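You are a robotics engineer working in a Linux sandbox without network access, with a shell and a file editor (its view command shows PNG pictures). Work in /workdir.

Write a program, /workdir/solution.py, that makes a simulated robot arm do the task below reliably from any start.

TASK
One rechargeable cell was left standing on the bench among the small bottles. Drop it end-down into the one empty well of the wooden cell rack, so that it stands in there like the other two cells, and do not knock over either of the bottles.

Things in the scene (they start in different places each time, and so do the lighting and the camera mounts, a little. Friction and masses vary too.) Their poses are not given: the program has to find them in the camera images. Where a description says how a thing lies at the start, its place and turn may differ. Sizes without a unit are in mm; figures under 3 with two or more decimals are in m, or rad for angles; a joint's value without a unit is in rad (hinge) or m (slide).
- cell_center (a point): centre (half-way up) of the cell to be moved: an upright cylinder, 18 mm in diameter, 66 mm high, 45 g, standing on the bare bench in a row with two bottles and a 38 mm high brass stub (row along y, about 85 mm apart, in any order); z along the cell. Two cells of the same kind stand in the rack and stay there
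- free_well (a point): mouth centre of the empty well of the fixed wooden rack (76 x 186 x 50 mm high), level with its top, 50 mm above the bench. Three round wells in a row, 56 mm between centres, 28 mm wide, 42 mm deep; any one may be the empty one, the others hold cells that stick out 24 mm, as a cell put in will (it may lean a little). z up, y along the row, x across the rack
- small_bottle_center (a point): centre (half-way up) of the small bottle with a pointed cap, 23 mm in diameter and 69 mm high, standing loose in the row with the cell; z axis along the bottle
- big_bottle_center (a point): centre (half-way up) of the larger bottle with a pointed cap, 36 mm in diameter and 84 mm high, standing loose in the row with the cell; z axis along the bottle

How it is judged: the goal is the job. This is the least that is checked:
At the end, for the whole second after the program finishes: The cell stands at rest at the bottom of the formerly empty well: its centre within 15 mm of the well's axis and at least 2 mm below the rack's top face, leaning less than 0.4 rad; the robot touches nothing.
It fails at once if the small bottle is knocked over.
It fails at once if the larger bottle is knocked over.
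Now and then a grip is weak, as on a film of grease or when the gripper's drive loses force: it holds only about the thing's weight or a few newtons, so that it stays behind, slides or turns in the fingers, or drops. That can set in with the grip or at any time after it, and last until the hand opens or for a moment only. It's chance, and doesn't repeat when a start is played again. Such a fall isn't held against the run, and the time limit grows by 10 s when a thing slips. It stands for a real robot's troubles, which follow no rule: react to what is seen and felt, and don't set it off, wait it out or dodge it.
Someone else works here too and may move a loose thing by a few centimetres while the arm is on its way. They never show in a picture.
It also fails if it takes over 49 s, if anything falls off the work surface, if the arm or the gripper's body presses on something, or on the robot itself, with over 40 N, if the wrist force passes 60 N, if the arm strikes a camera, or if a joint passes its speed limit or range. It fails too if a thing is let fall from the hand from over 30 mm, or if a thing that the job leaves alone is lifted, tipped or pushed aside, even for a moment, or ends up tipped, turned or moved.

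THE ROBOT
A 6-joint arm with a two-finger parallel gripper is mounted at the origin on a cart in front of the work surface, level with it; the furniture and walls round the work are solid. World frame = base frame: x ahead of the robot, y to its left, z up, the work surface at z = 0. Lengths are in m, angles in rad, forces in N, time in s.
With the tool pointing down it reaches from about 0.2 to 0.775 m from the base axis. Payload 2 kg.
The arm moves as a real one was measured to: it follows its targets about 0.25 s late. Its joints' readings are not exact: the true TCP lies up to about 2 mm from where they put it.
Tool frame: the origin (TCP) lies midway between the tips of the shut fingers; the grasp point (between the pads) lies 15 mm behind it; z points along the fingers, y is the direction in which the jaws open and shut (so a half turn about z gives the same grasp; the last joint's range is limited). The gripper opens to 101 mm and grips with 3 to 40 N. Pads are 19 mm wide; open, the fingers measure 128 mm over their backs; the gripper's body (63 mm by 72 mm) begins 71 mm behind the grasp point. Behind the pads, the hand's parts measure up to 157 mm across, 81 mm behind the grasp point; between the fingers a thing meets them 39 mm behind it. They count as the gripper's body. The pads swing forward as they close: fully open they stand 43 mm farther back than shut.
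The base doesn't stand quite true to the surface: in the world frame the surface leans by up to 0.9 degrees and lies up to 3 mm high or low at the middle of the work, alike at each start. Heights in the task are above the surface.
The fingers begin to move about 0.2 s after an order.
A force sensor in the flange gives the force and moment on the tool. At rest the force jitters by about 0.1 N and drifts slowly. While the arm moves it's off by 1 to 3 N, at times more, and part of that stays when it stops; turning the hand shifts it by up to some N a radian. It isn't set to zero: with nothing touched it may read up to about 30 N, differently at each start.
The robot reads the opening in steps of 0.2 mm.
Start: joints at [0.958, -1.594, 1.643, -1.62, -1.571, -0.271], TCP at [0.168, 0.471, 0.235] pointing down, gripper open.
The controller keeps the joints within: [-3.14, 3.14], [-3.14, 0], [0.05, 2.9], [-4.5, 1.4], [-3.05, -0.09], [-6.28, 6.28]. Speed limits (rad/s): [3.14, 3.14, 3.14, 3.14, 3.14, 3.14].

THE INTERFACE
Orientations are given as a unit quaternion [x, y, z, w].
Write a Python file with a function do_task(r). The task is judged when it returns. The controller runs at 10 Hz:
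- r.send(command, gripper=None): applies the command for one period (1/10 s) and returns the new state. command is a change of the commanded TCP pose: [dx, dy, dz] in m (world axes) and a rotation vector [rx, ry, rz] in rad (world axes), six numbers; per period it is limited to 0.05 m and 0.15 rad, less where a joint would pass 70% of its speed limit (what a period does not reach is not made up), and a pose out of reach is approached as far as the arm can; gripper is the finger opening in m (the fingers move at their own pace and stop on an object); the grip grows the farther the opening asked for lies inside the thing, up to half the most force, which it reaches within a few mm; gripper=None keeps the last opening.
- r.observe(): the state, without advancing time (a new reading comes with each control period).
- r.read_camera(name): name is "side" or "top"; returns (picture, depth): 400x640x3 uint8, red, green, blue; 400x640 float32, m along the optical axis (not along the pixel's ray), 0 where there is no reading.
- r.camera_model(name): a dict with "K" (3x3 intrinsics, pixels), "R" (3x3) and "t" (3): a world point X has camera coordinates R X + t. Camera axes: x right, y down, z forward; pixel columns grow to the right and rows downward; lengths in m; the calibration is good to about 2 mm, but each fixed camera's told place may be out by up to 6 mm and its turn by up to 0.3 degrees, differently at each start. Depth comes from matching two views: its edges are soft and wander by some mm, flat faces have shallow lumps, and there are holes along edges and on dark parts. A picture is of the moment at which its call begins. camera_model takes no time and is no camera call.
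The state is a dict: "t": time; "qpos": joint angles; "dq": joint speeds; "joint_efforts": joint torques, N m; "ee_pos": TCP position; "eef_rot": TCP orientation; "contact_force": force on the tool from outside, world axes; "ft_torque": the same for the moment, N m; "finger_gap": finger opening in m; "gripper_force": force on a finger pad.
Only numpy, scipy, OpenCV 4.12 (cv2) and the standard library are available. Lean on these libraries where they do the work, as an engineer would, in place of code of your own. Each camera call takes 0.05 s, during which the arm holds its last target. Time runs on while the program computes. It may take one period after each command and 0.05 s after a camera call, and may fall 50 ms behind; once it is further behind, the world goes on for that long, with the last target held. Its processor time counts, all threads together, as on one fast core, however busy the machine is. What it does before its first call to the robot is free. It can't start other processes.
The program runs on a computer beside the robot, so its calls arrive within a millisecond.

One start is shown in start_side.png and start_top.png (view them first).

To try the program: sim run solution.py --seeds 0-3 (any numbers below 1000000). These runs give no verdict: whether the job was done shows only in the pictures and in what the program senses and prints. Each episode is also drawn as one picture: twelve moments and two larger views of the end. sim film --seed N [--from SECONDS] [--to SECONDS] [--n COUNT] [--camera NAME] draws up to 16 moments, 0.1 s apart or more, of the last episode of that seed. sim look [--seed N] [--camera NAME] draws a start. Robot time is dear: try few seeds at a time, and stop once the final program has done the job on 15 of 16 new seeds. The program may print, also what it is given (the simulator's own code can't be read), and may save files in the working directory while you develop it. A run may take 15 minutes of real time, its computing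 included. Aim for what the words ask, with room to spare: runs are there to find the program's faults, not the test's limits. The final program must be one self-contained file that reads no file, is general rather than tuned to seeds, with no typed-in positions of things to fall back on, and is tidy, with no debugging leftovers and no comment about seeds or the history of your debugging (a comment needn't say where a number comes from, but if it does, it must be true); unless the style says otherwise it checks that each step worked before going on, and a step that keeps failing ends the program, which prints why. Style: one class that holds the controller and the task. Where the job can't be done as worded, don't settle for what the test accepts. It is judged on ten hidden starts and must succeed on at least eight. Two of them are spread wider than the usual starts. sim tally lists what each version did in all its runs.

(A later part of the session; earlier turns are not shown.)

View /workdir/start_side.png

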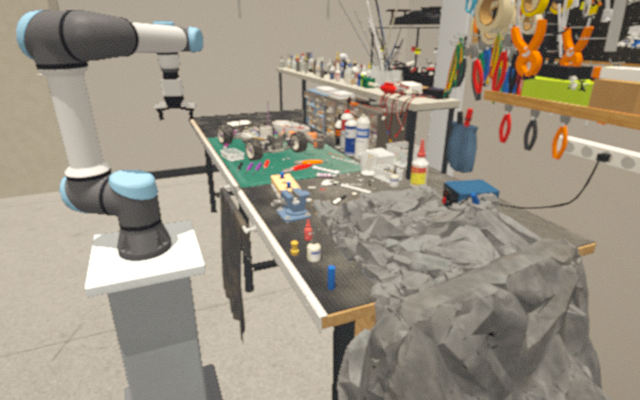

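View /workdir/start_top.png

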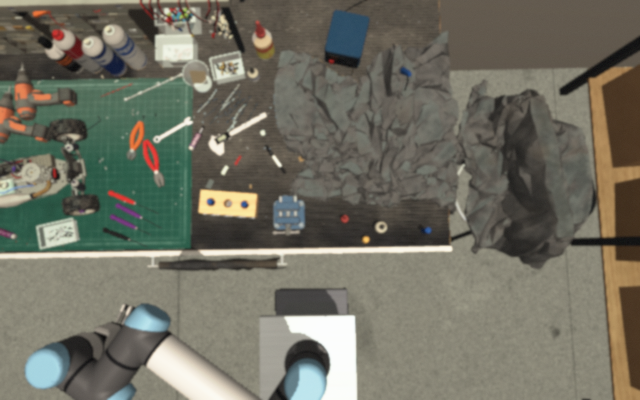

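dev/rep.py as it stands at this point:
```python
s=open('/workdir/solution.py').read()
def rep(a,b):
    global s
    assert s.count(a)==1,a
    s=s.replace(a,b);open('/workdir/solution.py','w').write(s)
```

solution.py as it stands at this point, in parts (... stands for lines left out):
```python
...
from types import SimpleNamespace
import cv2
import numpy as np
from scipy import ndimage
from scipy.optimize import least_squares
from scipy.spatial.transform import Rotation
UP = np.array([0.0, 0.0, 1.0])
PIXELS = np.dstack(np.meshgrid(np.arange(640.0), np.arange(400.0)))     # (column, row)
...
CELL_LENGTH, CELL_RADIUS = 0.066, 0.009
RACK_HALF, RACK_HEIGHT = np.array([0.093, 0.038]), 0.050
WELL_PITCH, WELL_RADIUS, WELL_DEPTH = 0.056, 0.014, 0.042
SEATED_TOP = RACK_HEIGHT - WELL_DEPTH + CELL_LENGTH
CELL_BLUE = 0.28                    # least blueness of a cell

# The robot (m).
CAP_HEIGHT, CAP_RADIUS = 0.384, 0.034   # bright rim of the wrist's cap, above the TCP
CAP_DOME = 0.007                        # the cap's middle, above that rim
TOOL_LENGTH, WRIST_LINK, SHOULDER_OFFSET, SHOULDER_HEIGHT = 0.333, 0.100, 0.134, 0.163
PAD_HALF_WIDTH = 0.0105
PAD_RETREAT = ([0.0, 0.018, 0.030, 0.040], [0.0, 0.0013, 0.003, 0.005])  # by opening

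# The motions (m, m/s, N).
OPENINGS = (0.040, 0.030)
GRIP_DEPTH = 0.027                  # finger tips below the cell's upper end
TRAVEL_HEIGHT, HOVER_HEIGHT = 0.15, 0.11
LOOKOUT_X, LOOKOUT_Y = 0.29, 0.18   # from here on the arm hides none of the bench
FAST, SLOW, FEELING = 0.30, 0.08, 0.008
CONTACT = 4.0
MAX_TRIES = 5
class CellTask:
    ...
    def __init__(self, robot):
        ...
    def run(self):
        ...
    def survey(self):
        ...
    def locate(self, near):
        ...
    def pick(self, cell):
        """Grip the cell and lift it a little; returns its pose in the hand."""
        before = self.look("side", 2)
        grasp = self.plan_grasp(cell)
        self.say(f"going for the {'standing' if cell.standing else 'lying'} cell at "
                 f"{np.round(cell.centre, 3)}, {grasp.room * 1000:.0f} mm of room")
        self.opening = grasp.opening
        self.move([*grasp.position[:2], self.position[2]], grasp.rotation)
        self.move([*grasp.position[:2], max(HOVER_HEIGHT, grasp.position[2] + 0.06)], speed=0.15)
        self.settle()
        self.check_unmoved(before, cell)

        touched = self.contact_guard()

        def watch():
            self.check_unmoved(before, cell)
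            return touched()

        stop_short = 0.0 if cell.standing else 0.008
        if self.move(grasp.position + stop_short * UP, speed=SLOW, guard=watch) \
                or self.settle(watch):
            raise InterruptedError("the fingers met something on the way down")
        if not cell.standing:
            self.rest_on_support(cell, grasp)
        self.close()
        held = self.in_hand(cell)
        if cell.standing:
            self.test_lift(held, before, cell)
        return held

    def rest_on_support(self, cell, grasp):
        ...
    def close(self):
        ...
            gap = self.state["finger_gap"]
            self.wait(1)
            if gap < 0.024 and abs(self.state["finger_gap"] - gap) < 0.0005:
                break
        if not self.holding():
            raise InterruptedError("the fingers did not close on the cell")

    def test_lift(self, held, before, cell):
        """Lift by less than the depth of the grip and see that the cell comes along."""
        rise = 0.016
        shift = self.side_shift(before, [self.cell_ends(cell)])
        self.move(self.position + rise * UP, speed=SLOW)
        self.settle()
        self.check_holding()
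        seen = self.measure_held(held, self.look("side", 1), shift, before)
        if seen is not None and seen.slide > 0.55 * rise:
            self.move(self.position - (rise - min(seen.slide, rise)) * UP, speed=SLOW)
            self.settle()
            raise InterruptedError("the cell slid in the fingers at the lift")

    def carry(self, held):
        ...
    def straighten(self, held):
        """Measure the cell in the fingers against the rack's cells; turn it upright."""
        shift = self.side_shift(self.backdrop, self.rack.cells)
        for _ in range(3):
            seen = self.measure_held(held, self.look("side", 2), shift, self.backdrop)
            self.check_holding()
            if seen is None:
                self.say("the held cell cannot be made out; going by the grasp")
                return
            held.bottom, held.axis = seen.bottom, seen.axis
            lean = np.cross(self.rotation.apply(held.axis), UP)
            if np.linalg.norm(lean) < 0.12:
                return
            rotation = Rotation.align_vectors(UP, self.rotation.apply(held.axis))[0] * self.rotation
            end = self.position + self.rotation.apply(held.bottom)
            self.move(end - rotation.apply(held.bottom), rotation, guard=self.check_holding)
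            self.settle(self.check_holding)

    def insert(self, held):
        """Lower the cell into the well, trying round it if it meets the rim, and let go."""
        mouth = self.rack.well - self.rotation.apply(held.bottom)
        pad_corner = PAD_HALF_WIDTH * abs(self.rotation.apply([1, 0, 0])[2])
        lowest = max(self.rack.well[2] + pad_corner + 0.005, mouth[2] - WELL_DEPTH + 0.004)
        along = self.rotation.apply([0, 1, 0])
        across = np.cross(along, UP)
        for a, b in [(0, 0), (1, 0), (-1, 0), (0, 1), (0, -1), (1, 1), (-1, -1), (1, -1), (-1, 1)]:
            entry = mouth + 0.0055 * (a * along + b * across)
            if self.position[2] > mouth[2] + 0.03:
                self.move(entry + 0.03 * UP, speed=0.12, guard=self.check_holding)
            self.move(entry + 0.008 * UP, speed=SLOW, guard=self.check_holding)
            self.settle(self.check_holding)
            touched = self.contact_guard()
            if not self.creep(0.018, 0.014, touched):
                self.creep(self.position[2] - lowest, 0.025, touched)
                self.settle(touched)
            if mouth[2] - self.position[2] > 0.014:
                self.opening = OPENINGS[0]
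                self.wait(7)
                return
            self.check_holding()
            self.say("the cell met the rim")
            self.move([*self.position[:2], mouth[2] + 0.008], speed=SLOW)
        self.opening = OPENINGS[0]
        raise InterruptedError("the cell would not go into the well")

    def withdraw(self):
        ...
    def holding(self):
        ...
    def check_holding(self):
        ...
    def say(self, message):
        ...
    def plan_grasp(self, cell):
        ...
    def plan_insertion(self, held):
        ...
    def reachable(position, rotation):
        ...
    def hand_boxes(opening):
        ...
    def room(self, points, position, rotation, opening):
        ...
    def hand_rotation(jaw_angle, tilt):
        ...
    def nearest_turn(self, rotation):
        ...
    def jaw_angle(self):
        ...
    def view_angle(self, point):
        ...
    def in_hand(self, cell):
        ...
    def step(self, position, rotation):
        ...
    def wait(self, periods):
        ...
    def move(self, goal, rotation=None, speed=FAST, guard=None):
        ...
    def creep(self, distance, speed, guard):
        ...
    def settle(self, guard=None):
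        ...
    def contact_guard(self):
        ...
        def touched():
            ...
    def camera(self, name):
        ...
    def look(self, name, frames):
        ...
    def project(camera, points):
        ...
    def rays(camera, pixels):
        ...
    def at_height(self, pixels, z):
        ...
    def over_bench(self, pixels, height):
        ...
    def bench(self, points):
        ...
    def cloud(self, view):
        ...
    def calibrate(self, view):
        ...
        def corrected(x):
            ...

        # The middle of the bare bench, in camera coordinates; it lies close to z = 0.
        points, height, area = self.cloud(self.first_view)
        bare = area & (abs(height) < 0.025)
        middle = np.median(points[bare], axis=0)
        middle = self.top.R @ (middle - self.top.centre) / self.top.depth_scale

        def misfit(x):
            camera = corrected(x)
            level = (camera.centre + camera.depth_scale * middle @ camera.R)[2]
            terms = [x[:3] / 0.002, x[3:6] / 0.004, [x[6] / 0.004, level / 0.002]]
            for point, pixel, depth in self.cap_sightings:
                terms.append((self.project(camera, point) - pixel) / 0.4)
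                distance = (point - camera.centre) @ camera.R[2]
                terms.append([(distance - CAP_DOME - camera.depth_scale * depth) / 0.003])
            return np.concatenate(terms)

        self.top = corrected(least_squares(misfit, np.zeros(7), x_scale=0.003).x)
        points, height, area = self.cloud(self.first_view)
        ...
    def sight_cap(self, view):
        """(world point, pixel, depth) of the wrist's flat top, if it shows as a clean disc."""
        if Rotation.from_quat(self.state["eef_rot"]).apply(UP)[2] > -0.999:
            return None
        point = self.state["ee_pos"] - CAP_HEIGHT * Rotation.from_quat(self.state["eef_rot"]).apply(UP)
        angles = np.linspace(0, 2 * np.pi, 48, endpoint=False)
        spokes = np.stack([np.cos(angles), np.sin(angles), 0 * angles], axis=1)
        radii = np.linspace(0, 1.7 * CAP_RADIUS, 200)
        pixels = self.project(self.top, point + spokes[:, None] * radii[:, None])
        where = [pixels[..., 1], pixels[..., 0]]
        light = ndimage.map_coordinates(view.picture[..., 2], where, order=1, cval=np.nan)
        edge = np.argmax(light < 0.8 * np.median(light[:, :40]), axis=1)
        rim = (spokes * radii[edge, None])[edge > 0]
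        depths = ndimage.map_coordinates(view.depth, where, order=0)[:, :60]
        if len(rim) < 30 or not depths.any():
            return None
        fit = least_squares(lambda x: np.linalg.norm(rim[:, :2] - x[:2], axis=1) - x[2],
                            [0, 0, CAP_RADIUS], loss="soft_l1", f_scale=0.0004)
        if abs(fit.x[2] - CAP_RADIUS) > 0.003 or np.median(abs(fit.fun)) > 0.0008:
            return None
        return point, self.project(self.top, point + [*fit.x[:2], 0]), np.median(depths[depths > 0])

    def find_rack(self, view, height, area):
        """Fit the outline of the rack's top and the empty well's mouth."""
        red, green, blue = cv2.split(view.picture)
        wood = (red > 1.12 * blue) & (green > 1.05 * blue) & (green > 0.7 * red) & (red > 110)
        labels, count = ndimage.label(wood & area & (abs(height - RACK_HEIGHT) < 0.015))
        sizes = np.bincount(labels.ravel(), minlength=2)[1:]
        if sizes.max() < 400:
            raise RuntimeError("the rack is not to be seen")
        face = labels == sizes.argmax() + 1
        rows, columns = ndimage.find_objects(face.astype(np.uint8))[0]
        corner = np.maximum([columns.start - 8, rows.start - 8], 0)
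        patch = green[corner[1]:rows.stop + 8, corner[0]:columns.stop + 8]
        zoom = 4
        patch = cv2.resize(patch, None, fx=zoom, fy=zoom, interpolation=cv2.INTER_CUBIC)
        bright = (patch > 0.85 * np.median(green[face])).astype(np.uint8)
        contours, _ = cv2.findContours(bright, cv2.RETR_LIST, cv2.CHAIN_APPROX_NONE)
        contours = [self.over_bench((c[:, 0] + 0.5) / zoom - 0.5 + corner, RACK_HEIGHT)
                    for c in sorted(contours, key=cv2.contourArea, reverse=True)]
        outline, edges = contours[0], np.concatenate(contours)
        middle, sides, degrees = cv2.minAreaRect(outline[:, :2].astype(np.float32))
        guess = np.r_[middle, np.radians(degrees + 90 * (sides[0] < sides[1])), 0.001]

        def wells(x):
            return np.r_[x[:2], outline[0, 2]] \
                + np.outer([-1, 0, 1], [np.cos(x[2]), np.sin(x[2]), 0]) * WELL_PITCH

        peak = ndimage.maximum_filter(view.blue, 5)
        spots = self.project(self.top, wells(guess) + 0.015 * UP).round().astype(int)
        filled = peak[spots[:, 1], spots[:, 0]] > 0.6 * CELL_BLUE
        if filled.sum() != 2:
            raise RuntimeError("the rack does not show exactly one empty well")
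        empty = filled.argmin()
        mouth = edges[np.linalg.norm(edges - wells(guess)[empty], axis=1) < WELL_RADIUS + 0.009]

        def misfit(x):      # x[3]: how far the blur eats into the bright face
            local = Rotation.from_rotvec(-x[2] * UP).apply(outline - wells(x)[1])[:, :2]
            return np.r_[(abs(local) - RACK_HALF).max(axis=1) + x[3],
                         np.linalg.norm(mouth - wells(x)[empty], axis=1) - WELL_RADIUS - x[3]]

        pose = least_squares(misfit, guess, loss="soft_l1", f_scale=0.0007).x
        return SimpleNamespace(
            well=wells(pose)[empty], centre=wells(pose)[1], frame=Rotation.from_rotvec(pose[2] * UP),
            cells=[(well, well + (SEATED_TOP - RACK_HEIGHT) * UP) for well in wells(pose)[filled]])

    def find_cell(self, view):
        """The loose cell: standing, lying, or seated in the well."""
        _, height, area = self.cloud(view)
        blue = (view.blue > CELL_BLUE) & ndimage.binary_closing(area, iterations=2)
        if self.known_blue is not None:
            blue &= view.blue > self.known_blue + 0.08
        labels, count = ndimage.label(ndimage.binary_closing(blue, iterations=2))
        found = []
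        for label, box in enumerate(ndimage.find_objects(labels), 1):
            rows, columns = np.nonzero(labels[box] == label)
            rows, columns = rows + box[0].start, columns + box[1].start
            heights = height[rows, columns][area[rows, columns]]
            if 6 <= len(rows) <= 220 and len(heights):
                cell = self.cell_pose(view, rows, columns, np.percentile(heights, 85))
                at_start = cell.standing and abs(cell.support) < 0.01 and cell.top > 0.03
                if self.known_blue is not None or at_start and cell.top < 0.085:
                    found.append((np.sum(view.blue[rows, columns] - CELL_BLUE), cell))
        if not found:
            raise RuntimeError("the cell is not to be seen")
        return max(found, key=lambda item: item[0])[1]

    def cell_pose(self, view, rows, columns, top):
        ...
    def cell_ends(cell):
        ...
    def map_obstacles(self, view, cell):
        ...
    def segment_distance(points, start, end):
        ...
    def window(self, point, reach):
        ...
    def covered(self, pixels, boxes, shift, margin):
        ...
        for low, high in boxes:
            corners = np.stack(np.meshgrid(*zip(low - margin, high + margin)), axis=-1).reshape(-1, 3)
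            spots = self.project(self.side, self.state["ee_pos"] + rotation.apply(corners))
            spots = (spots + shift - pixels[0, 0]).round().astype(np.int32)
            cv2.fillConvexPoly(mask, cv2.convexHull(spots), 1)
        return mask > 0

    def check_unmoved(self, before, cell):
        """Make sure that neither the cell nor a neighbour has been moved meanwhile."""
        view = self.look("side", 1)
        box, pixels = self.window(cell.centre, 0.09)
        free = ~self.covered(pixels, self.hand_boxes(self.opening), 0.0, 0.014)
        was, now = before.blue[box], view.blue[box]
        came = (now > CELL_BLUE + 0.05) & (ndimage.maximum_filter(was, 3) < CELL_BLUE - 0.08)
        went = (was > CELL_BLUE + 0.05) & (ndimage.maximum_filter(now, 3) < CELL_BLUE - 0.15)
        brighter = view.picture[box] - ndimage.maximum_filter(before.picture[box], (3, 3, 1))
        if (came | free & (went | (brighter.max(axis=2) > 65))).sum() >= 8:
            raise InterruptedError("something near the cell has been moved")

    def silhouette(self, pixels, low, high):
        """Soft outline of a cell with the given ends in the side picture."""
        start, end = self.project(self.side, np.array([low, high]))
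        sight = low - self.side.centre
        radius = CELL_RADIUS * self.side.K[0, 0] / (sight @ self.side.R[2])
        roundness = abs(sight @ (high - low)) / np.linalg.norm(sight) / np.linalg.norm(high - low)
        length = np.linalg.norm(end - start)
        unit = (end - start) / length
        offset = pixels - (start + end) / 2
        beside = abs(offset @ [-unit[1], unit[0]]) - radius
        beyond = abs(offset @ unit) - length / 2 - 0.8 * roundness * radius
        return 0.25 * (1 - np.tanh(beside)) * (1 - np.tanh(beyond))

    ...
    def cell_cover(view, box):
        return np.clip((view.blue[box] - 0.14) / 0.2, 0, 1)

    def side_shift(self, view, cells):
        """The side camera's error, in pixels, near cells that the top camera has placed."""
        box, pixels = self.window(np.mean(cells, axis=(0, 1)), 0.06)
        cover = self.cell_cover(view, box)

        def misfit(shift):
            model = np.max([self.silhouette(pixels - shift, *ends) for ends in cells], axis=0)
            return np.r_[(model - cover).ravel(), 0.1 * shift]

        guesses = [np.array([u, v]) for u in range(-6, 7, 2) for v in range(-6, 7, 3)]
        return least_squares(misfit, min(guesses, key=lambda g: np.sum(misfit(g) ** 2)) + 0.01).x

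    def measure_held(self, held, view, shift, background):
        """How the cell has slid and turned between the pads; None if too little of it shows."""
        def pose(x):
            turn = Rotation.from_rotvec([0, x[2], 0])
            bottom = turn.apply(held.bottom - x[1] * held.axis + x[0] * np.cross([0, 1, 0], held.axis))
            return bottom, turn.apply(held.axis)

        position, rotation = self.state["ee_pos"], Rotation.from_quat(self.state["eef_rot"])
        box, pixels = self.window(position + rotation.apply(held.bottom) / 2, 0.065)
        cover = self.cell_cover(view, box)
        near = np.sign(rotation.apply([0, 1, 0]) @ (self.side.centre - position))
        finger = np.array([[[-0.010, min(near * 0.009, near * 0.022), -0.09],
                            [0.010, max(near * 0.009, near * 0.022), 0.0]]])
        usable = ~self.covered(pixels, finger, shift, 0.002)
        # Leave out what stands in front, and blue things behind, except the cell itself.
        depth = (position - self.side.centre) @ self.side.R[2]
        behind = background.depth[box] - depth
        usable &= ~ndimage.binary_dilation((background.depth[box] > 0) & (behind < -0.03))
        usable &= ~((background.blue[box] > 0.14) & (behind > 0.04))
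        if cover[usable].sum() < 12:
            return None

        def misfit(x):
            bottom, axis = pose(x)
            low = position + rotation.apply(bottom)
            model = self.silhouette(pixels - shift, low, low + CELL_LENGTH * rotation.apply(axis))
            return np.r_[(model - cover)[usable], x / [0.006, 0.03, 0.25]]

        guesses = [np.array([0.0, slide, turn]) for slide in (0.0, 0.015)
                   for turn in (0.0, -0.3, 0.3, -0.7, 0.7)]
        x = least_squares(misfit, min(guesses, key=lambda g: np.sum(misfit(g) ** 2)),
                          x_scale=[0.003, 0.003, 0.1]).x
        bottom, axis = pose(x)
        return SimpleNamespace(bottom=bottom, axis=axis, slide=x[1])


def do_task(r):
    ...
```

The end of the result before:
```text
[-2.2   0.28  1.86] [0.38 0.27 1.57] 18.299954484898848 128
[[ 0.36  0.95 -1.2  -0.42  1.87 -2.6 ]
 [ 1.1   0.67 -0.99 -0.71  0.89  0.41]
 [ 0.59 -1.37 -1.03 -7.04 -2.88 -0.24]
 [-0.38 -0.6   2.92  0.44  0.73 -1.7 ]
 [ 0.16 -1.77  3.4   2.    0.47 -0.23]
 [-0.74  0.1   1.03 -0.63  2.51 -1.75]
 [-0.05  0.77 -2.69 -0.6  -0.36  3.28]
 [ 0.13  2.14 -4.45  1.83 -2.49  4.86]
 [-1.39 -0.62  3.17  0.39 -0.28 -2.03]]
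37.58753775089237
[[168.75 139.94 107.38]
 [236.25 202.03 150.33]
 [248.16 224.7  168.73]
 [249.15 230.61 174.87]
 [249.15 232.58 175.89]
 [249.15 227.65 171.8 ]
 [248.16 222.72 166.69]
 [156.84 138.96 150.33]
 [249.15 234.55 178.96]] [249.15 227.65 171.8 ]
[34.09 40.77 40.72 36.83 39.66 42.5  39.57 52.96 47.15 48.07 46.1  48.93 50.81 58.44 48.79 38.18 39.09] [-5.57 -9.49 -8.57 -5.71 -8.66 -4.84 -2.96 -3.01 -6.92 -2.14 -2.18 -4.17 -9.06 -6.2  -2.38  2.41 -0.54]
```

```bash
cd /workdir; python3 - <<'E'
import sys;sys.path.insert(0,'dev')
from rep import rep
rep('''CAP_HEIGHT, CAP_RADIUS = 0.384, 0.034   # bright rim of the wrist's cap, above the TCP
CAP_DOME = 0.007                        # the cap's middle, above that rim
''','''CAP_HEIGHT, CAP_RADIUS = 0.386, 0.034   # bright rim of the wrist's cap, above the TCP
CAP_DOME, CAP_SETBACK = 0.005, 0.0022   # its middle: above the rim, behind the tool axis
''')
rep('''        if Rotation.from_quat(self.state["eef_rot"]).apply(UP)[2] > -0.999:
            return None
        point = self.state["ee_pos"] - CAP_HEIGHT * Rotation.from_quat(self.state["eef_rot"]).apply(UP)
''','''        pointing = Rotation.from_quat(self.state["eef_rot"]).apply(UP)
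        if pointing[2] > -0.999:
            return None
        pan = self.state["qpos"][0]
        point = self.state["ee_pos"] - CAP_HEIGHT * pointing \\
            - CAP_SETBACK * np.array([np.cos(pan), np.sin(pan), 0])
''')
rep('''        labels, count = ndimage.label(wood & area & (abs(height - RACK_HEIGHT) < 0.015))
''','''        raised = area & (abs(height - RACK_HEIGHT) < 0.025)
        labels, _ = ndimage.label(ndimage.binary_opening(wood & raised, np.ones((2, 2))))
''')
rep('''        contours = [self.over_bench((c[:, 0] + 0.5) / zoom - 0.5 + corner, RACK_HEIGHT)
                    for c in sorted(contours, key=cv2.contourArea, reverse=True)]
        outline, edges = contours[0], np.concatenate(contours)
        middle, sides, degrees = cv2.minAreaRect(outline[:, :2].astype(np.float32))
''','''        edges = (np.concatenate(contours)[:, 0] + 0.5) / zoom - 0.5 + corner
        edges = self.over_bench(edges, RACK_HEIGHT)
        middle, sides, degrees = cv2.minAreaRect(
            self.over_bench(PIXELS[face], RACK_HEIGHT)[:, :2].astype(np.float32))
''')
rep("np.r_[x[:2], outline[0, 2]]","np.r_[x[:2], edges[0, 2]]")
rep('''        mouth = edges[np.linalg.norm(edges - wells(guess)[empty], axis=1) < WELL_RADIUS + 0.009]

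        def misfit(x):      # x[3]: how far the blur eats into the bright face
            local = Rotation.from_rotvec(-x[2] * UP).apply(outline - wells(x)[1])[:, :2]
            return np.r_[(abs(local) - RACK_HALF).max(axis=1) + x[3],
                         np.linalg.norm(mouth - wells(x)[empty], axis=1) - WELL_RADIUS - x[3]]

        pose = least_squares(misfit, guess, loss="soft_l1", f_scale=0.0007).x
''','''
        def off_outline(x):     # x[3]: how far the blur eats into the bright face
            local = Rotation.from_rotvec(-x[2] * UP).apply(edges - wells(x)[1])[:, :2]
            return (abs(local) - RACK_HALF).max(axis=1) + x[3]

        def off_mouth(x):
            return np.linalg.norm(edges - wells(x)[empty], axis=1) - WELL_RADIUS - x[3]

        outline, mouth = abs(off_outline(guess)) < 0.009, off_mouth(guess) < 0.009
        pose = least_squares(lambda x: np.r_[off_outline(x)[outline], off_mouth(x)[mouth]],
                             guess, loss="soft_l1", f_scale=0.0005).x
''')
rep("labels, count = ndimage.label(ndimage.binary_closing","labels, _ = ndimage.label(ndimage.binary_closing")
rep('''        was, now = before.blue[box], view.blue[box]
        came = (now > CELL_BLUE + 0.05) & (ndimage.maximum_filter(was, 3) < CELL_BLUE - 0.08)
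        went = (was > CELL_BLUE + 0.05) & (ndimage.maximum_filter(now, 3) < CELL_BLUE - 0.15)
        brighter = view.picture[box] - ndimage.maximum_filter(before.picture[box], (3, 3, 1))
        if (came | free & (went | (brighter.max(axis=2) > 65))).sum() >= 8:
            raise InterruptedError("something near the cell has been moved")

    def silhouette(self, pixels, low, high):
        """Soft outline of a cell with the given ends in the side picture."""
''','''        was, now = self.cell_cover(before, box), self.cell_cover(view, box)
        came = (now > 0.85) & (ndimage.maximum_filter(was, 3) < 0.35)
        went = (was > 0.85) & (ndimage.maximum_filter(now, 3) < 0.25)
        brighter = view.picture[box] - ndimage.maximum_filter(before.picture[box], (3, 3, 1))
        clear = ~self.covered(pixels, self.hand_boxes(self.opening), shift, 0.004)
        if (came | clear & went).sum() >= 4 or (free & (brighter.max(axis=2) > 65)).sum() >= 8:
            raise InterruptedError("something near the cell has been moved")

    def silhouette(self, pixels, low, high, eaten):
        """Soft outline of a cell with the given ends, less the pixels eaten by the blur."""
''')
rep("self.hand_boxes(self.opening), 0.0, 0.014)","self.hand_boxes(self.opening), shift, 0.014)")
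rep("def check_unmoved(self, before, cell)","def check_unmoved(self, before, cell, shift)")
rep('''        self.check_unmoved(before, cell)

        touched''','''        self.check_unmoved(before, cell, shift)
        touched''')
rep("            self.check_unmoved(before, cell)\n","            self.check_unmoved(before, cell, shift)\n")
rep('''        grasp = self.plan_grasp(cell)
''','''        shift = self.side_shift(before, [self.cell_ends(cell)])
        grasp = self.plan_grasp(cell)
''')
rep("self.test_lift(held, before, cell)","self.test_lift(held, before, shift)")
rep("def test_lift(self, held, before, cell)","def test_lift(self, held, before, shift)")
rep('''        rise = 0.016
        shift = self.side_shift(before, [self.cell_ends(cell)])
''','''        rise = 0.016
''')
rep("np.tanh(beside)) * (1 - np.tanh(beyond))","np.tanh(beside + eaten)) * (1 - np.tanh(beyond + eaten))")
rep('''        return np.clip((view.blue[box] - 0.14) / 0.2, 0, 1)
''','''        """How much of each pixel in the box is cell, from 0 to 1."""
        blue = view.blue[box]
        full = max(CELL_BLUE + 0.03, np.sort(blue, axis=None)[-4:].min())
        return np.clip((blue / full - 0.35) / 0.4, 0, 1)
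''')
rep('''        def misfit(shift):
            model = np.max([self.silhouette(pixels - shift, *ends) for ends in cells], axis=0)
            return np.r_[(model - cover).ravel(), 0.1 * shift]

        guesses = [np.array([u, v]) for u in range(-6, 7, 2) for v in range(-6, 7, 3)]
        return least_squares(misfit, min(guesses, key=lambda g: np.sum(misfit(g) ** 2)) + 0.01).x
''','''        def misfit(x):
            model = np.max([self.silhouette(pixels - x[:2], *ends, x[2]) for ends in cells], axis=0)
            return np.r_[(model - cover).ravel(), x * [0.1, 0.1, 1.0]]

        guesses = [np.array([u, v, 0.3]) for u in range(-6, 7, 2) for v in range(-6, 7, 3)]
        return least_squares(misfit, min(guesses, key=lambda g: np.sum(misfit(g) ** 2))).x[:2]
''')
rep("cover[usable].sum() < 12","cover[usable].sum() < 8")
rep('''            model = self.silhouette(pixels - shift, low, low + CELL_LENGTH * rotation.apply(axis))
            return np.r_[(model - cover)[usable], x / [0.006, 0.03, 0.25]]

        guesses = [np.array([0.0, slide, turn]) for''','''            high = low + CELL_LENGTH * rotation.apply(axis)
            model = self.silhouette(pixels - shift, low, high, x[3])
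            return np.r_[(model - cover)[usable], x / [0.005, 0.03, 0.25, 1.0]]

        guesses = [np.array([0.0, slide, turn, 0.3]) for''')
rep("x_scale=[0.003, 0.003, 0.1]).x\n","x_scale=[0.003, 0.003, 0.1, 1.0]).x\n")
E
cat > dev/replay.py <<'E'
import sys,pickle,time,glob,numpy as np
sys.path.insert(0,'/workdir')
from solution import *
np.set_printoptions(precision=2,suppress=True,linewidth=200)
class R:
    def __init__(s,d): s.d=d;s.x={}
    def observe(s): return s.s
    def camera_model(s,n): return s.d[n]
    def read_camera(s,n): return s.x[n][0],s.x[n][1].astype('f4')
for f in sys.argv[1:] or sorted(glob.glob('logs/*')):
    d=pickle.load(open(f,'rb'));P=d['pics'];r=R(d);r.s=P[0][1];t=CellTask(r);r.x={n:x for n,_,x in P[:2]};t.survey();print(f,t.rack.well*1e3)
    for i,(n,s,x) in enumerate(P[2:],2):
        r.x[n]=x;t.state=s;t.position=s['ee_pos'];t.rotation=Rotation.from_quat(s['eef_rot']);v=t.look(n,1);g=s['finger_gap'];look=s['ee_pos'][0]<.3
        if n=='top':
            if P[i-1][0]!='top' or np.linalg.norm(P[i-1][1]['ee_pos']-s['ee_pos'])>.01:t.calibrate(v)
            elif look:
                cell=t.find_cell(v)
                if cell.seated:print('  seated off',(cell.centre-t.rack.well)[:2]*1e3,'rel',(cell.centre-rel)[:2]*1e3)
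        elif look: before=v;shift=t.side_shift(v,[t.cell_ends(cell)]);print('  ',end='')
        elif g>.025:
            try:t.check_unmoved(before,cell,shift);print('.',end='')
            except InterruptedError:print('M',end='')
        elif g>.012:
            h=SimpleNamespace(bottom=np.array([0,0,.039]),axis=-UP);w=s['ee_pos'][2]>.1
            m=t.measure_held(h,v,t.side_shift(t.backdrop,t.rack.cells) if w else shift,t.backdrop if w else before)
            print('  well' if w else '  lift',m and (m.bottom*1e3,m.axis[0].round(2)),end='')
            rel=min([q['ee_pos'] for q in d['log'] if q['ee_pos'][1]>.1],key=lambda p:p[2])
    print()
E
python3 dev/replay.py
```

```text
Traceback (most recent call last):
  File "/workdir/dev/replay.py", line 11, in <module>
    d=pickle.load(open(f,'rb'));P=d['pics'];r=R(d);r.s=P[0][1];t=CellTask(r);r.x={n:x for n,_,x in P[:2]};t.survey();print(f,t.rack.well*1e3)
                                                                                                          ~~~~~~~~^^
  File "/workdir/solution.py", line 86, in survey
    self.backdrop = self.look("side", 2)
                    ~~~~~~~~~^^^^^^^^^^^
  File "/workdir/solution.py", line 434, in look
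    pictures, depths = zip(*[self.robot.read_camera(name) for _ in range(frames)])
                             ~~~~~~~~~~~~~~~~~~~~~~^^^^^^
  File "/workdir/dev/replay.py", line 9, in read_camera
    def read_camera(s,n): return s.x[n][0],s.x[n][1].astype('f4')
                                 ~~~^^^
KeyError: 'side'
```

```bash
cd /workdir; sed -i "s/for n,_,x in P\[:2\]}/for n,_,x in P[:5]}/; s/enumerate(P\[2:\],2)/enumerate(P[5:],5)/" dev/replay.py; python3 dev/replay.py
```

```text
logs/13499.pk [579.08 204.98  49.36]
  ...............  lift (array([ 4.63,  0.  , 45.22]), np.float64(-0.1))  well (array([-1.12,  0.  , 38.91]), np.float64(0.04))  seated off [ 1.92 -1.35] rel [-0.16 -0.74]

logs/33224.pk [572.36 294.16  48.23]
  ...............  lift (array([ 2.71,  0.  , 40.73]), np.float64(-0.07))  well (array([ 1.65,  0.  , 34.39]), np.float64(-0.02))  seated off [-1.94 -1.84] rel [-0.15 -2.71]

logs/52269.pk [539.56 281.93  48.66]
  MMMMMMMMMMMMMMM  ...............  lift (array([-1.59,  0.  , 39.3 ]), np.float64(-0.0))  well (array([ 0.95,  0.  , 39.84]), np.float64(-0.01))  seated off [-2.21 -2.28] rel [-1.29 -2.76]

logs/52721.pk [553.21 266.47  48.72]
  ...............  lift (array([ 0.14,  0.  , 37.18]), np.float64(-0.11))  well (array([ 3.38,  0.  , 38.07]), np.float64(-0.06))  seated off [-1.98 -1.41] rel [ 0.12 -2.21]

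logs/55107.pk [591.39 218.13  49.42]

logs/63435.pk [454.32 322.79  48.97]
  ...............  lift (array([ 6.61,  0.  , 41.85]), np.float64(-0.16))  well (array([ 2.88,  0.  , 34.6 ]), np.float64(-0.06))  seated off [-0.92 -3.41] rel [ 1.9  -4.31]

logs/85448.pk [564.5  387.36  50.54]
  ...............  lift (array([-0.23,  0.  , 39.27]), np.float64(0.01))  well (array([ 0.81,  0.  , 32.98]), np.float64(-0.01))  seated off [-1.07 -1.71] rel [ 0.08 -2.3 ]

logs/95704.pk [537.66 218.36  49.69]
  ...............  lift (array([ 9.3 ,  0.  , 40.28]), np.float64(-0.22))  well (array([ 4.54,  0.  , 37.  ]), np.float64(-0.06))  seated off [-1.86 -0.47] rel [ 2.26 -2.11]
```

```bash
cd /workdir; python3 - <<'E'
import sys;sys.path.insert(0,'dev')
from rep import rep
rep('''        bottom, axis = pose(x)
        return SimpleNamespace(bottom''','''        x[1] = max(x[1], 0.0)       # it can only slide down
        bottom, axis = pose(x)
        return SimpleNamespace(bottom''')
rep('''            if self.position[2] > mouth[2] + 0.03:
                self.move(entry + 0.03 * UP, speed=0.12, guard=self.check_holding)
            self.move(entry + 0.008 * UP, speed=SLOW, guard=self.check_holding)
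            self.settle(self.check_holding)
            touched = self.contact_guard()
            if not self.creep(0.018, 0.014, touched):
                self.creep(self.position[2] - lowest, 0.025, touched)
                self.settle(touched)
''','''            self.move(entry + 0.010 * UP, speed=0.1, guard=self.check_holding)
            self.settle(self.check_holding)
            touched = self.contact_guard()
            if not (self.creep(0.020, 0.015, touched)
                    or self.creep(self.position[2] - lowest, 0.022, touched)):
                self.settle(touched)
            self.check_holding()
''')
rep('''            self.check_holding()
            self.say("the cell met the rim")
            self.move([*self.position[:2], mouth[2] + 0.008], speed=SLOW)
        self.opening = OPENINGS[0]
        raise InterruptedError("the cell would not go into the well")
''','''            self.say("the cell met the rim")
            self.move([*self.position[:2], mouth[2] + 0.010], speed=SLOW)
        raise RuntimeError("the cell will not go into the well")
''')
E
rm logs/*; sim run dev/w.py --seeds 11-20
```

```text
seed 11: ran (22.27 s, 0.37 s of it while the program computed)
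  peaks (forces smoothed over 0.04 s; joint_speed as a share of its limit): {'wrist_N': 2.74, 'joint_speed': 0.6}
  printed:
      3.7 s: loc [ 0.4057 -0.1784  0.0349] ax [0. 0. 1.] top 0.053 offwell [-121.8455 -522.0398] vs release [0. 0.]
      3.7 s: going for the standing cell at [ 0.406 -0.178  0.035], 37 mm of room
      8.4 s: closed 0.0171 17.9 dF [-0.883   0.3326  2.6776]
      9.3 s: held [-0.     0.     0.039] [ 0. -0. -1.] -> (array([0.0005, 0.    , 0.0395]), array([-0.0113, -0.    , -0.9999])) shift [ 0.6663 -1.4368]
     12.9 s: held [-0.     0.     0.039] [ 0. -0. -1.] -> (array([0.0017, 0.    , 0.039 ]), array([-0.011 , -0.    , -0.9999])) shift [-0.2626 -0.7436]
     18.0 s: released, tcp-well [-1.6625  0.53    5.    ]
     20.9 s: loc [0.5272 0.3398 0.0405] ax [0. 0. 1.] top 0.061 offwell [-1.0523 -3.9926] vs release [ 0.7065 -4.5498]
     20.9 s: the cell stands in the well
    log 20015
seed 12: ran (23.48 s, 0.38 s of it while the program computed)
  peaks (forces smoothed over 0.04 s; joint_speed as a share of its limit): {'wrist_N': 2.45, 'joint_speed': 0.57}
  printed:
      4.4 s: loc [ 0.3861 -0.4049  0.0345] ax [0. 0. 1.] top 0.056 offwell [-134.6984 -741.0487] vs release [0. 0.]
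      4.4 s: going for the standing cell at [ 0.386 -0.405  0.034], 50 mm of room
      8.9 s: closed 0.0171 17.6 dF [0.0035 0.114  2.0063]
      9.8 s: held [-0.     0.     0.039] [ 0. -0. -1.] -> (array([0.0073, 0.    , 0.041 ]), array([-0.1768, -0.    , -0.9843])) shift [-1.9573  0.1828]
     14.1 s: held [-0.     0.     0.039] [ 0. -0. -1.] -> (array([0.0007, 0.    , 0.039 ]), array([-0.0167, -0.    , -0.9999])) shift [-2.3681  0.9916]
     19.2 s: released, tcp-well [-0.6373  0.1928  5.    ]
     22.1 s: loc [0.5202 0.3336 0.0411] ax [0. 0. 1.] top 0.062 offwell [-0.4357 -2.6314] vs release [ 0.1368 -2.8053]
     22.1 s: the cell stands in the well
    log 96276
seed 13: ran (23.06 s, 0.66 s of it while the program computed)
  peaks (forces smoothed over 0.04 s; joint_speed as a share of its limit): {'wrist_N': 2.11, 'joint_speed': 0.51}; upsets: ['cell was moved 32 mm at 2.5 s']
  printed:
      3.9 s: loc [ 0.4671 -0.1312  0.0349] ax [0. 0. 1.] top 0.049 offwell [-102.6982 -457.3769] vs release [0. 0.]
      3.9 s: going for the standing cell at [ 0.467 -0.131  0.035], 13 mm of room
      9.2 s: closed 0.0171 17.9 dF [-0.0252 -0.3159  2.1278]
     10.1 s: held [0.    0.    0.039] [ 0. -0. -1.] -> (array([0.0017, 0.    , 0.0408]), array([-0.0465, -0.    , -0.9989])) shift [-0.6389  0.0044]
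     13.5 s: held [0.    0.    0.039] [ 0. -0. -1.] -> (array([0.0023, 0.    , 0.0389]), array([-0.0288, -0.    , -0.9996])) shift [-0.7296  0.1472]
     18.6 s: released, tcp-well [-2.2101  0.7354  5.    ]
     21.7 s: loc [0.5678 0.3246 0.0411] ax [0. 0. 1.] top 0.067 offwell [-1.8373 -1.5269] vs release [ 0.3182 -2.2945]
     21.7 s: the cell stands in the well
    log 38290
seed 14: ran (25.92 s, 1.12 s of it while the program computed)
  peaks (forces smoothed over 0.04 s; joint_speed as a share of its limit): {'wrist_N': 0.92, 'joint_speed': 0.56}
  printed:
      4.2 s: loc [ 0.4044 -0.2908  0.0352] ax [0. 0. 1.] top 0.054 offwell [-242.8505 -510.0084] vs release [0. 0.]
      4.2 s: going for the standing cell at [ 0.404 -0.291  0.035], 40 mm of room
      6.1 s: something near the cell has been moved
      8.3 s: loc [ 0.4041 -0.2908  0.0352] ax [0. 0. 1.] top 0.052 offwell [-242.9922 -509.9093] vs release [0. 0.]
      8.3 s: going for the standing cell at [ 0.404 -0.291  0.035], 38 mm of room
     10.2 s: something near the cell has been moved
     12.4 s: loc [ 0.404  -0.2908  0.0353] ax [0. 0. 1.] top 0.052 offwell [-243.159  -509.9192] vs release [0. 0.]
     12.4 s: going for the standing cell at [ 0.404 -0.291  0.035], 37 mm of room
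     14.3 s: something near the cell has been moved
     16.4 s: loc [ 0.404  -0.2909  0.0351] ax [0. 0. 1.] top 0.053 offwell [-243.1492 -510.03  ] vs release [0. 0.]
     16.4 s: going for the standing cell at [ 0.404 -0.291  0.035], 36 mm of room
     18.3 s: something near the cell has been moved
     20.4 s: loc [ 0.4039 -0.291   0.0348] ax [0. 0. 1.] top 0.056 offwell [-243.1806 -510.108 ] vs release [0. 0.]
     20.4 s: going for the standing cell at [ 0.404 -0.291  0.035], 37 mm of room
     22.3 s: something near the cell has been moved
     24.4 s: loc [ 0.4039 -0.2909  0.0352] ax [0. 0. 1.] top 0.053 offwell [-243.2487 -509.9637] vs release [0. 0.]
     24.4 s: giving up no try worked: something near the cell has been moved; something near the cell has been moved; something near the cell has been moved; something near the cell has been moved; something near the cell has been moved
    log 95818
seed 15: ran (39.9 s, 0.9 s of it while the program computed)
  peaks (forces smoothed over 0.04 s; joint_speed as a share of its limit): {'wrist_N': 2.66, 'joint_speed': 0.57}
  printed:
      3.8 s: loc [ 0.3991 -0.1599  0.0336] ax [0. 0. 1.] top 0.054 offwell [-134.2815 -431.4711] vs release [0. 0.]
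      3.8 s: going for the standing cell at [ 0.399 -0.16   0.034], 26 mm of room
      8.5 s: closed 0.0171 17.7 dF [-0.3533 -0.0376  2.9294]
      9.4 s: held [0.    0.    0.039] [ 0. -0. -1.] -> (array([0.0037, 0.    , 0.0549]), array([-0.0715, -0.    , -0.9974])) shift [-0.2069  0.8649]
      9.6 s: the cell slid in the fingers at the lift
     12.5 s: loc [ 0.3984 -0.1592  0.034 ] ax [0. 0. 1.] top 0.056 offwell [-134.8209 -430.6636] vs release [0. 0.]
     12.5 s: going for the standing cell at [ 0.398 -0.159  0.034], 26 mm of room
     17.1 s: closed 0.0171 17.7 dF [-0.2607  0.1427  2.5043]
     18.0 s: held [-0.     0.     0.039] [ 0. -0. -1.] -> (array([0.0066, 0.    , 0.0561]), array([-0.1218, -0.    , -0.9926])) shift [-0.1268  0.9569]
     18.1 s: the cell slid in the fingers at the lift
     21.1 s: loc [ 0.3971 -0.1588  0.0341] ax [0. 0. 1.] top 0.056 offwell [-136.0188 -430.1789] vs release [0. 0.]
     21.1 s: going for the standing cell at [ 0.397 -0.159  0.034], 26 mm of room
     25.7 s: closed 0.0171 17.8 dF [-0.8515  0.2905  2.2813]
     26.6 s: held [-0.     0.     0.039] [ 0. -0. -1.] -> (array([-0.001 ,  0.    ,  0.0399]), array([ 0.0237, -0.    , -0.9997])) shift [0.0647 1.0024]
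     30.3 s: held [-0.     0.     0.039] [ 0. -0. -1.] -> (array([-0.0014,  0.    ,  0.0414]), array([ 0.0212, -0.    , -0.9998])) shift [0.3196 0.5562]
     35.5 s: released, tcp-well [ 1.341  -0.4246  5.    ]
     38.5 s: loc [0.5322 0.2692 0.0404] ax [0. 0. 1.] top 0.069 offwell [-1.4386 -2.2733] vs release [-2.7079 -1.8534]
     38.5 s: the cell stands in the well
    log 92607
seed 16: ran (25.03 s, 0.63 s of it while the program computed)
  peaks (forces smoothed over 0.04 s; joint_speed as a share of its limit): {'wrist_N': 2.24, 'joint_speed': 0.57}; upsets: ['cell was moved 20 mm at 3.2 s']
  printed:
      4.5 s: loc [ 0.4906 -0.3793  0.0369] ax [0. 0. 1.] top 0.058 offwell [ -94.443  -631.3628] vs release [0. 0.]
      4.5 s: going for the standing cell at [ 0.491 -0.379  0.037], 21 mm of room
      9.8 s: closed 0.0171 17.7 dF [-0.5048  0.4416  1.6132]
     10.7 s: held [-0.     0.     0.039] [ 0. -0. -1.] -> (array([0.0017, 0.    , 0.0393]), array([-0.0741, -0.    , -0.9972])) shift [1.3805 1.033 ]
     15.0 s: held [-0.     0.     0.039] [ 0. -0. -1.] -> (array([0.0061, 0.    , 0.0408]), array([-0.068 , -0.    , -0.9977])) shift [-0.0038  0.5018]
     20.6 s: released, tcp-well [-5.7541  2.06    5.    ]
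     23.6 s: loc [0.5792 0.2502 0.0409] ax [0. 0. 1.] top 0.064 offwell [-5.9904 -1.7654] vs release [-0.2221 -3.8661]
     23.6 s: the cell stands in the well
    log 03885
seed 17: ran (22.82 s, 0.53 s of it while the program computed)
  peaks (forces smoothed over 0.04 s; joint_speed as a share of its limit): {'wrist_N': 2.77, 'joint_speed': 0.51}
  printed:
      3.8 s: loc [ 0.4793 -0.0808  0.0337] ax [0. 0. 1.] top 0.048 offwell [ -43.8533 -369.8084] vs release [0. 0.]
      3.8 s: going for the standing cell at [ 0.479 -0.081  0.034], 22 mm of room
      9.4 s: closed 0.0171 17.6 dF [-0.4996 -0.137   2.331 ]
     10.3 s: held [0.    0.    0.039] [-0. -0. -1.] -> (array([-0.0001,  0.    ,  0.039 ]), array([-0.003, -0.   , -1.   ])) shift [-0.4995  1.877 ]
     13.4 s: held [0.    0.    0.039] [-0. -0. -1.] -> (array([0.0001, 0.    , 0.039 ]), array([ 0.0063, -0.    , -1.    ])) shift [-0.8472  1.9689]
     18.6 s: released, tcp-well [-0.0579  0.0186  5.    ]
     21.4 s: loc [0.5223 0.2856 0.0411] ax [0. 0. 1.] top 0.068 offwell [-0.9312 -3.2872] vs release [-0.9053 -3.3718]
     21.4 s: the cell stands in the well
    log 67733
seed 18: ran (29.53 s, 0.93 s of it while the program computed)
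  peaks (forces smoothed over 0.04 s; joint_speed as a share of its limit): {'wrist_N': 2.61, 'joint_speed': 0.53}; upsets: ['cell was moved 35 mm at 5.0 s']
  printed:
      3.9 s: loc [ 0.4726 -0.2028  0.0343] ax [0. 0. 1.] top 0.051 offwell [ -76.4347 -570.4183] vs release [0. 0.]
      3.9 s: going for the standing cell at [ 0.473 -0.203  0.034], 20 mm of room
      7.2 s: something near the cell has been moved
      9.7 s: loc [ 0.5017 -0.1868  0.034 ] ax [0. 0. 1.] top 0.055 offwell [ -47.398  -554.2842] vs release [0. 0.]
      9.7 s: going for the standing cell at [ 0.502 -0.187  0.034], 4 mm of room
     14.6 s: closed 0.0171 17.7 dF [0.3237 0.219  2.0481]
     15.5 s: held [-0.     0.     0.039] [ 0. -0. -1.] -> (array([-0.0001,  0.    ,  0.0395]), array([ 0.0084, -0.    , -1.    ])) shift [-0.4434 -1.3675]
     19.6 s: held [-0.     0.     0.039] [ 0. -0. -1.] -> (array([0.0026, 0.    , 0.0389]), array([-0.0327, -0.    , -0.9995])) shift [-0.9805 -1.0645]
     25.1 s: released, tcp-well [-2.455   0.8055  5.    ]
     28.1 s: loc [0.5473 0.3636 0.0415] ax [0. 0. 1.] top 0.065 offwell [-2.0883 -3.996 ] vs release [ 0.4129 -4.7924]
     28.1 s: the cell stands in the well
    log 17642
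seed 19: ran (23.81 s, 0.61 s of it while the program computed)
  peaks (forces smoothed over 0.04 s; joint_speed as a share of its limit): {'wrist_N': 2.41, 'joint_speed': 0.57}
  printed:
      4.3 s: loc [ 0.4428 -0.3604  0.034 ] ax [0. 0. 1.] top 0.054 offwell [ -89.9519 -694.0966] vs release [0. 0.]
      4.3 s: going for the standing cell at [ 0.443 -0.36   0.034], 33 mm of room
      9.2 s: closed 0.0171 17.6 dF [ 0.0998 -0.0006  1.5918]
     10.1 s: held [0.    0.    0.039] [-0. -0. -1.] -> (array([0.0065, 0.    , 0.0408]), array([-0.1582, -0.    , -0.9874])) shift [ 0.504  -0.0502]
     14.2 s: held [0.    0.    0.039] [-0. -0. -1.] -> (array([-0.0002,  0.    ,  0.039 ]), array([ 0.0107, -0.    , -0.9999])) shift [-0.27    0.5249]
     19.4 s: released, tcp-well [ 0.191  -0.0623  5.    ]
     22.4 s: loc [0.5329 0.3307 0.0408] ax [0. 0. 1.] top 0.068 offwell [-0.1098 -3.0014] vs release [-0.2648 -2.9462]
     22.4 s: the cell stands in the well
    log 44368
seed 20: ran (26.67 s, 0.68 s of it while the program computed)
  peaks (forces smoothed over 0.04 s; joint_speed as a share of its limit): {'wrist_N': 0.83, 'joint_speed': 0.57}; upsets: ['cell was moved 26 mm at 3.0 s']
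  printed:
      4.3 s: loc [ 0.4106 -0.3924  0.0368] ax [0. 0. 1.] top 0.055 offwell [-117.7961 -600.4979] vs release [0. 0.]
      4.3 s: going for the standing cell at [ 0.411 -0.392  0.037], 34 mm of room
      6.3 s: something near the cell has been moved
      8.5 s: loc [ 0.4106 -0.3923  0.0366] ax [0. 0. 1.] top 0.056 offwell [-117.7674 -600.4635] vs release [0. 0.]
      8.5 s: going for the standing cell at [ 0.411 -0.392  0.037], 50 mm of room
     10.5 s: something near the cell has been moved
     12.7 s: loc [ 0.4106 -0.3923  0.0366] ax [0. 0. 1.] top 0.055 offwell [-117.7594 -600.4984] vs release [0. 0.]
     12.7 s: going for the standing cell at [ 0.411 -0.392  0.037], 50 mm of room
     14.6 s: something near the cell has been moved
     16.8 s: loc [ 0.4105 -0.3923  0.0365] ax [0. 0. 1.] top 0.056 offwell [-117.8091 -600.461 ] vs release [0. 0.]
     16.8 s: going for the standing cell at [ 0.41  -0.392  0.036], 50 mm of room
     18.8 s: something near the cell has been moved
     21.0 s: loc [ 0.4105 -0.3922  0.0367] ax [0. 0. 1.] top 0.054 offwell [-117.8087 -600.3903] vs release [0. 0.]
     21.0 s: going for the standing cell at [ 0.41  -0.392  0.037], 50 mm of room
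     23.0 s: something near the cell has been moved
     25.2 s: loc [ 0.4105 -0.3923  0.0364] ax [0. 0. 1.] top 0.055 offwell [-117.7746 -600.4423] vs release [0. 0.]
     25.2 s: giving up no try worked: something near the cell has been moved; something near the cell has been moved; something near the cell has been moved; something near the cell has been moved; something near the cell has been moved
    log 50581
seed 11 drawn, picture: /workdir/pics/film_30_11.png
seed 12 drawn, picture: /workdir/pics/film_30_12.png
seed 13 drawn, picture: /workdir/pics/film_30_13.png
seed 14 drawn, picture: /workdir/pics/film_30_14.png
seed 15 drawn, picture: /workdir/pics/film_30_15.png
seed 16 drawn, picture: /workdir/pics/film_30_16.png
seed 17 drawn, picture: /workdir/pics/film_30_17.png
seed 18 drawn, picture: /workdir/pics/film_30_18.png
seed 19 drawn, picture: /workdir/pics/film_30_19.png
seed 20 drawn, picture: /workdir/pics/film_30_20.png
10 run
```

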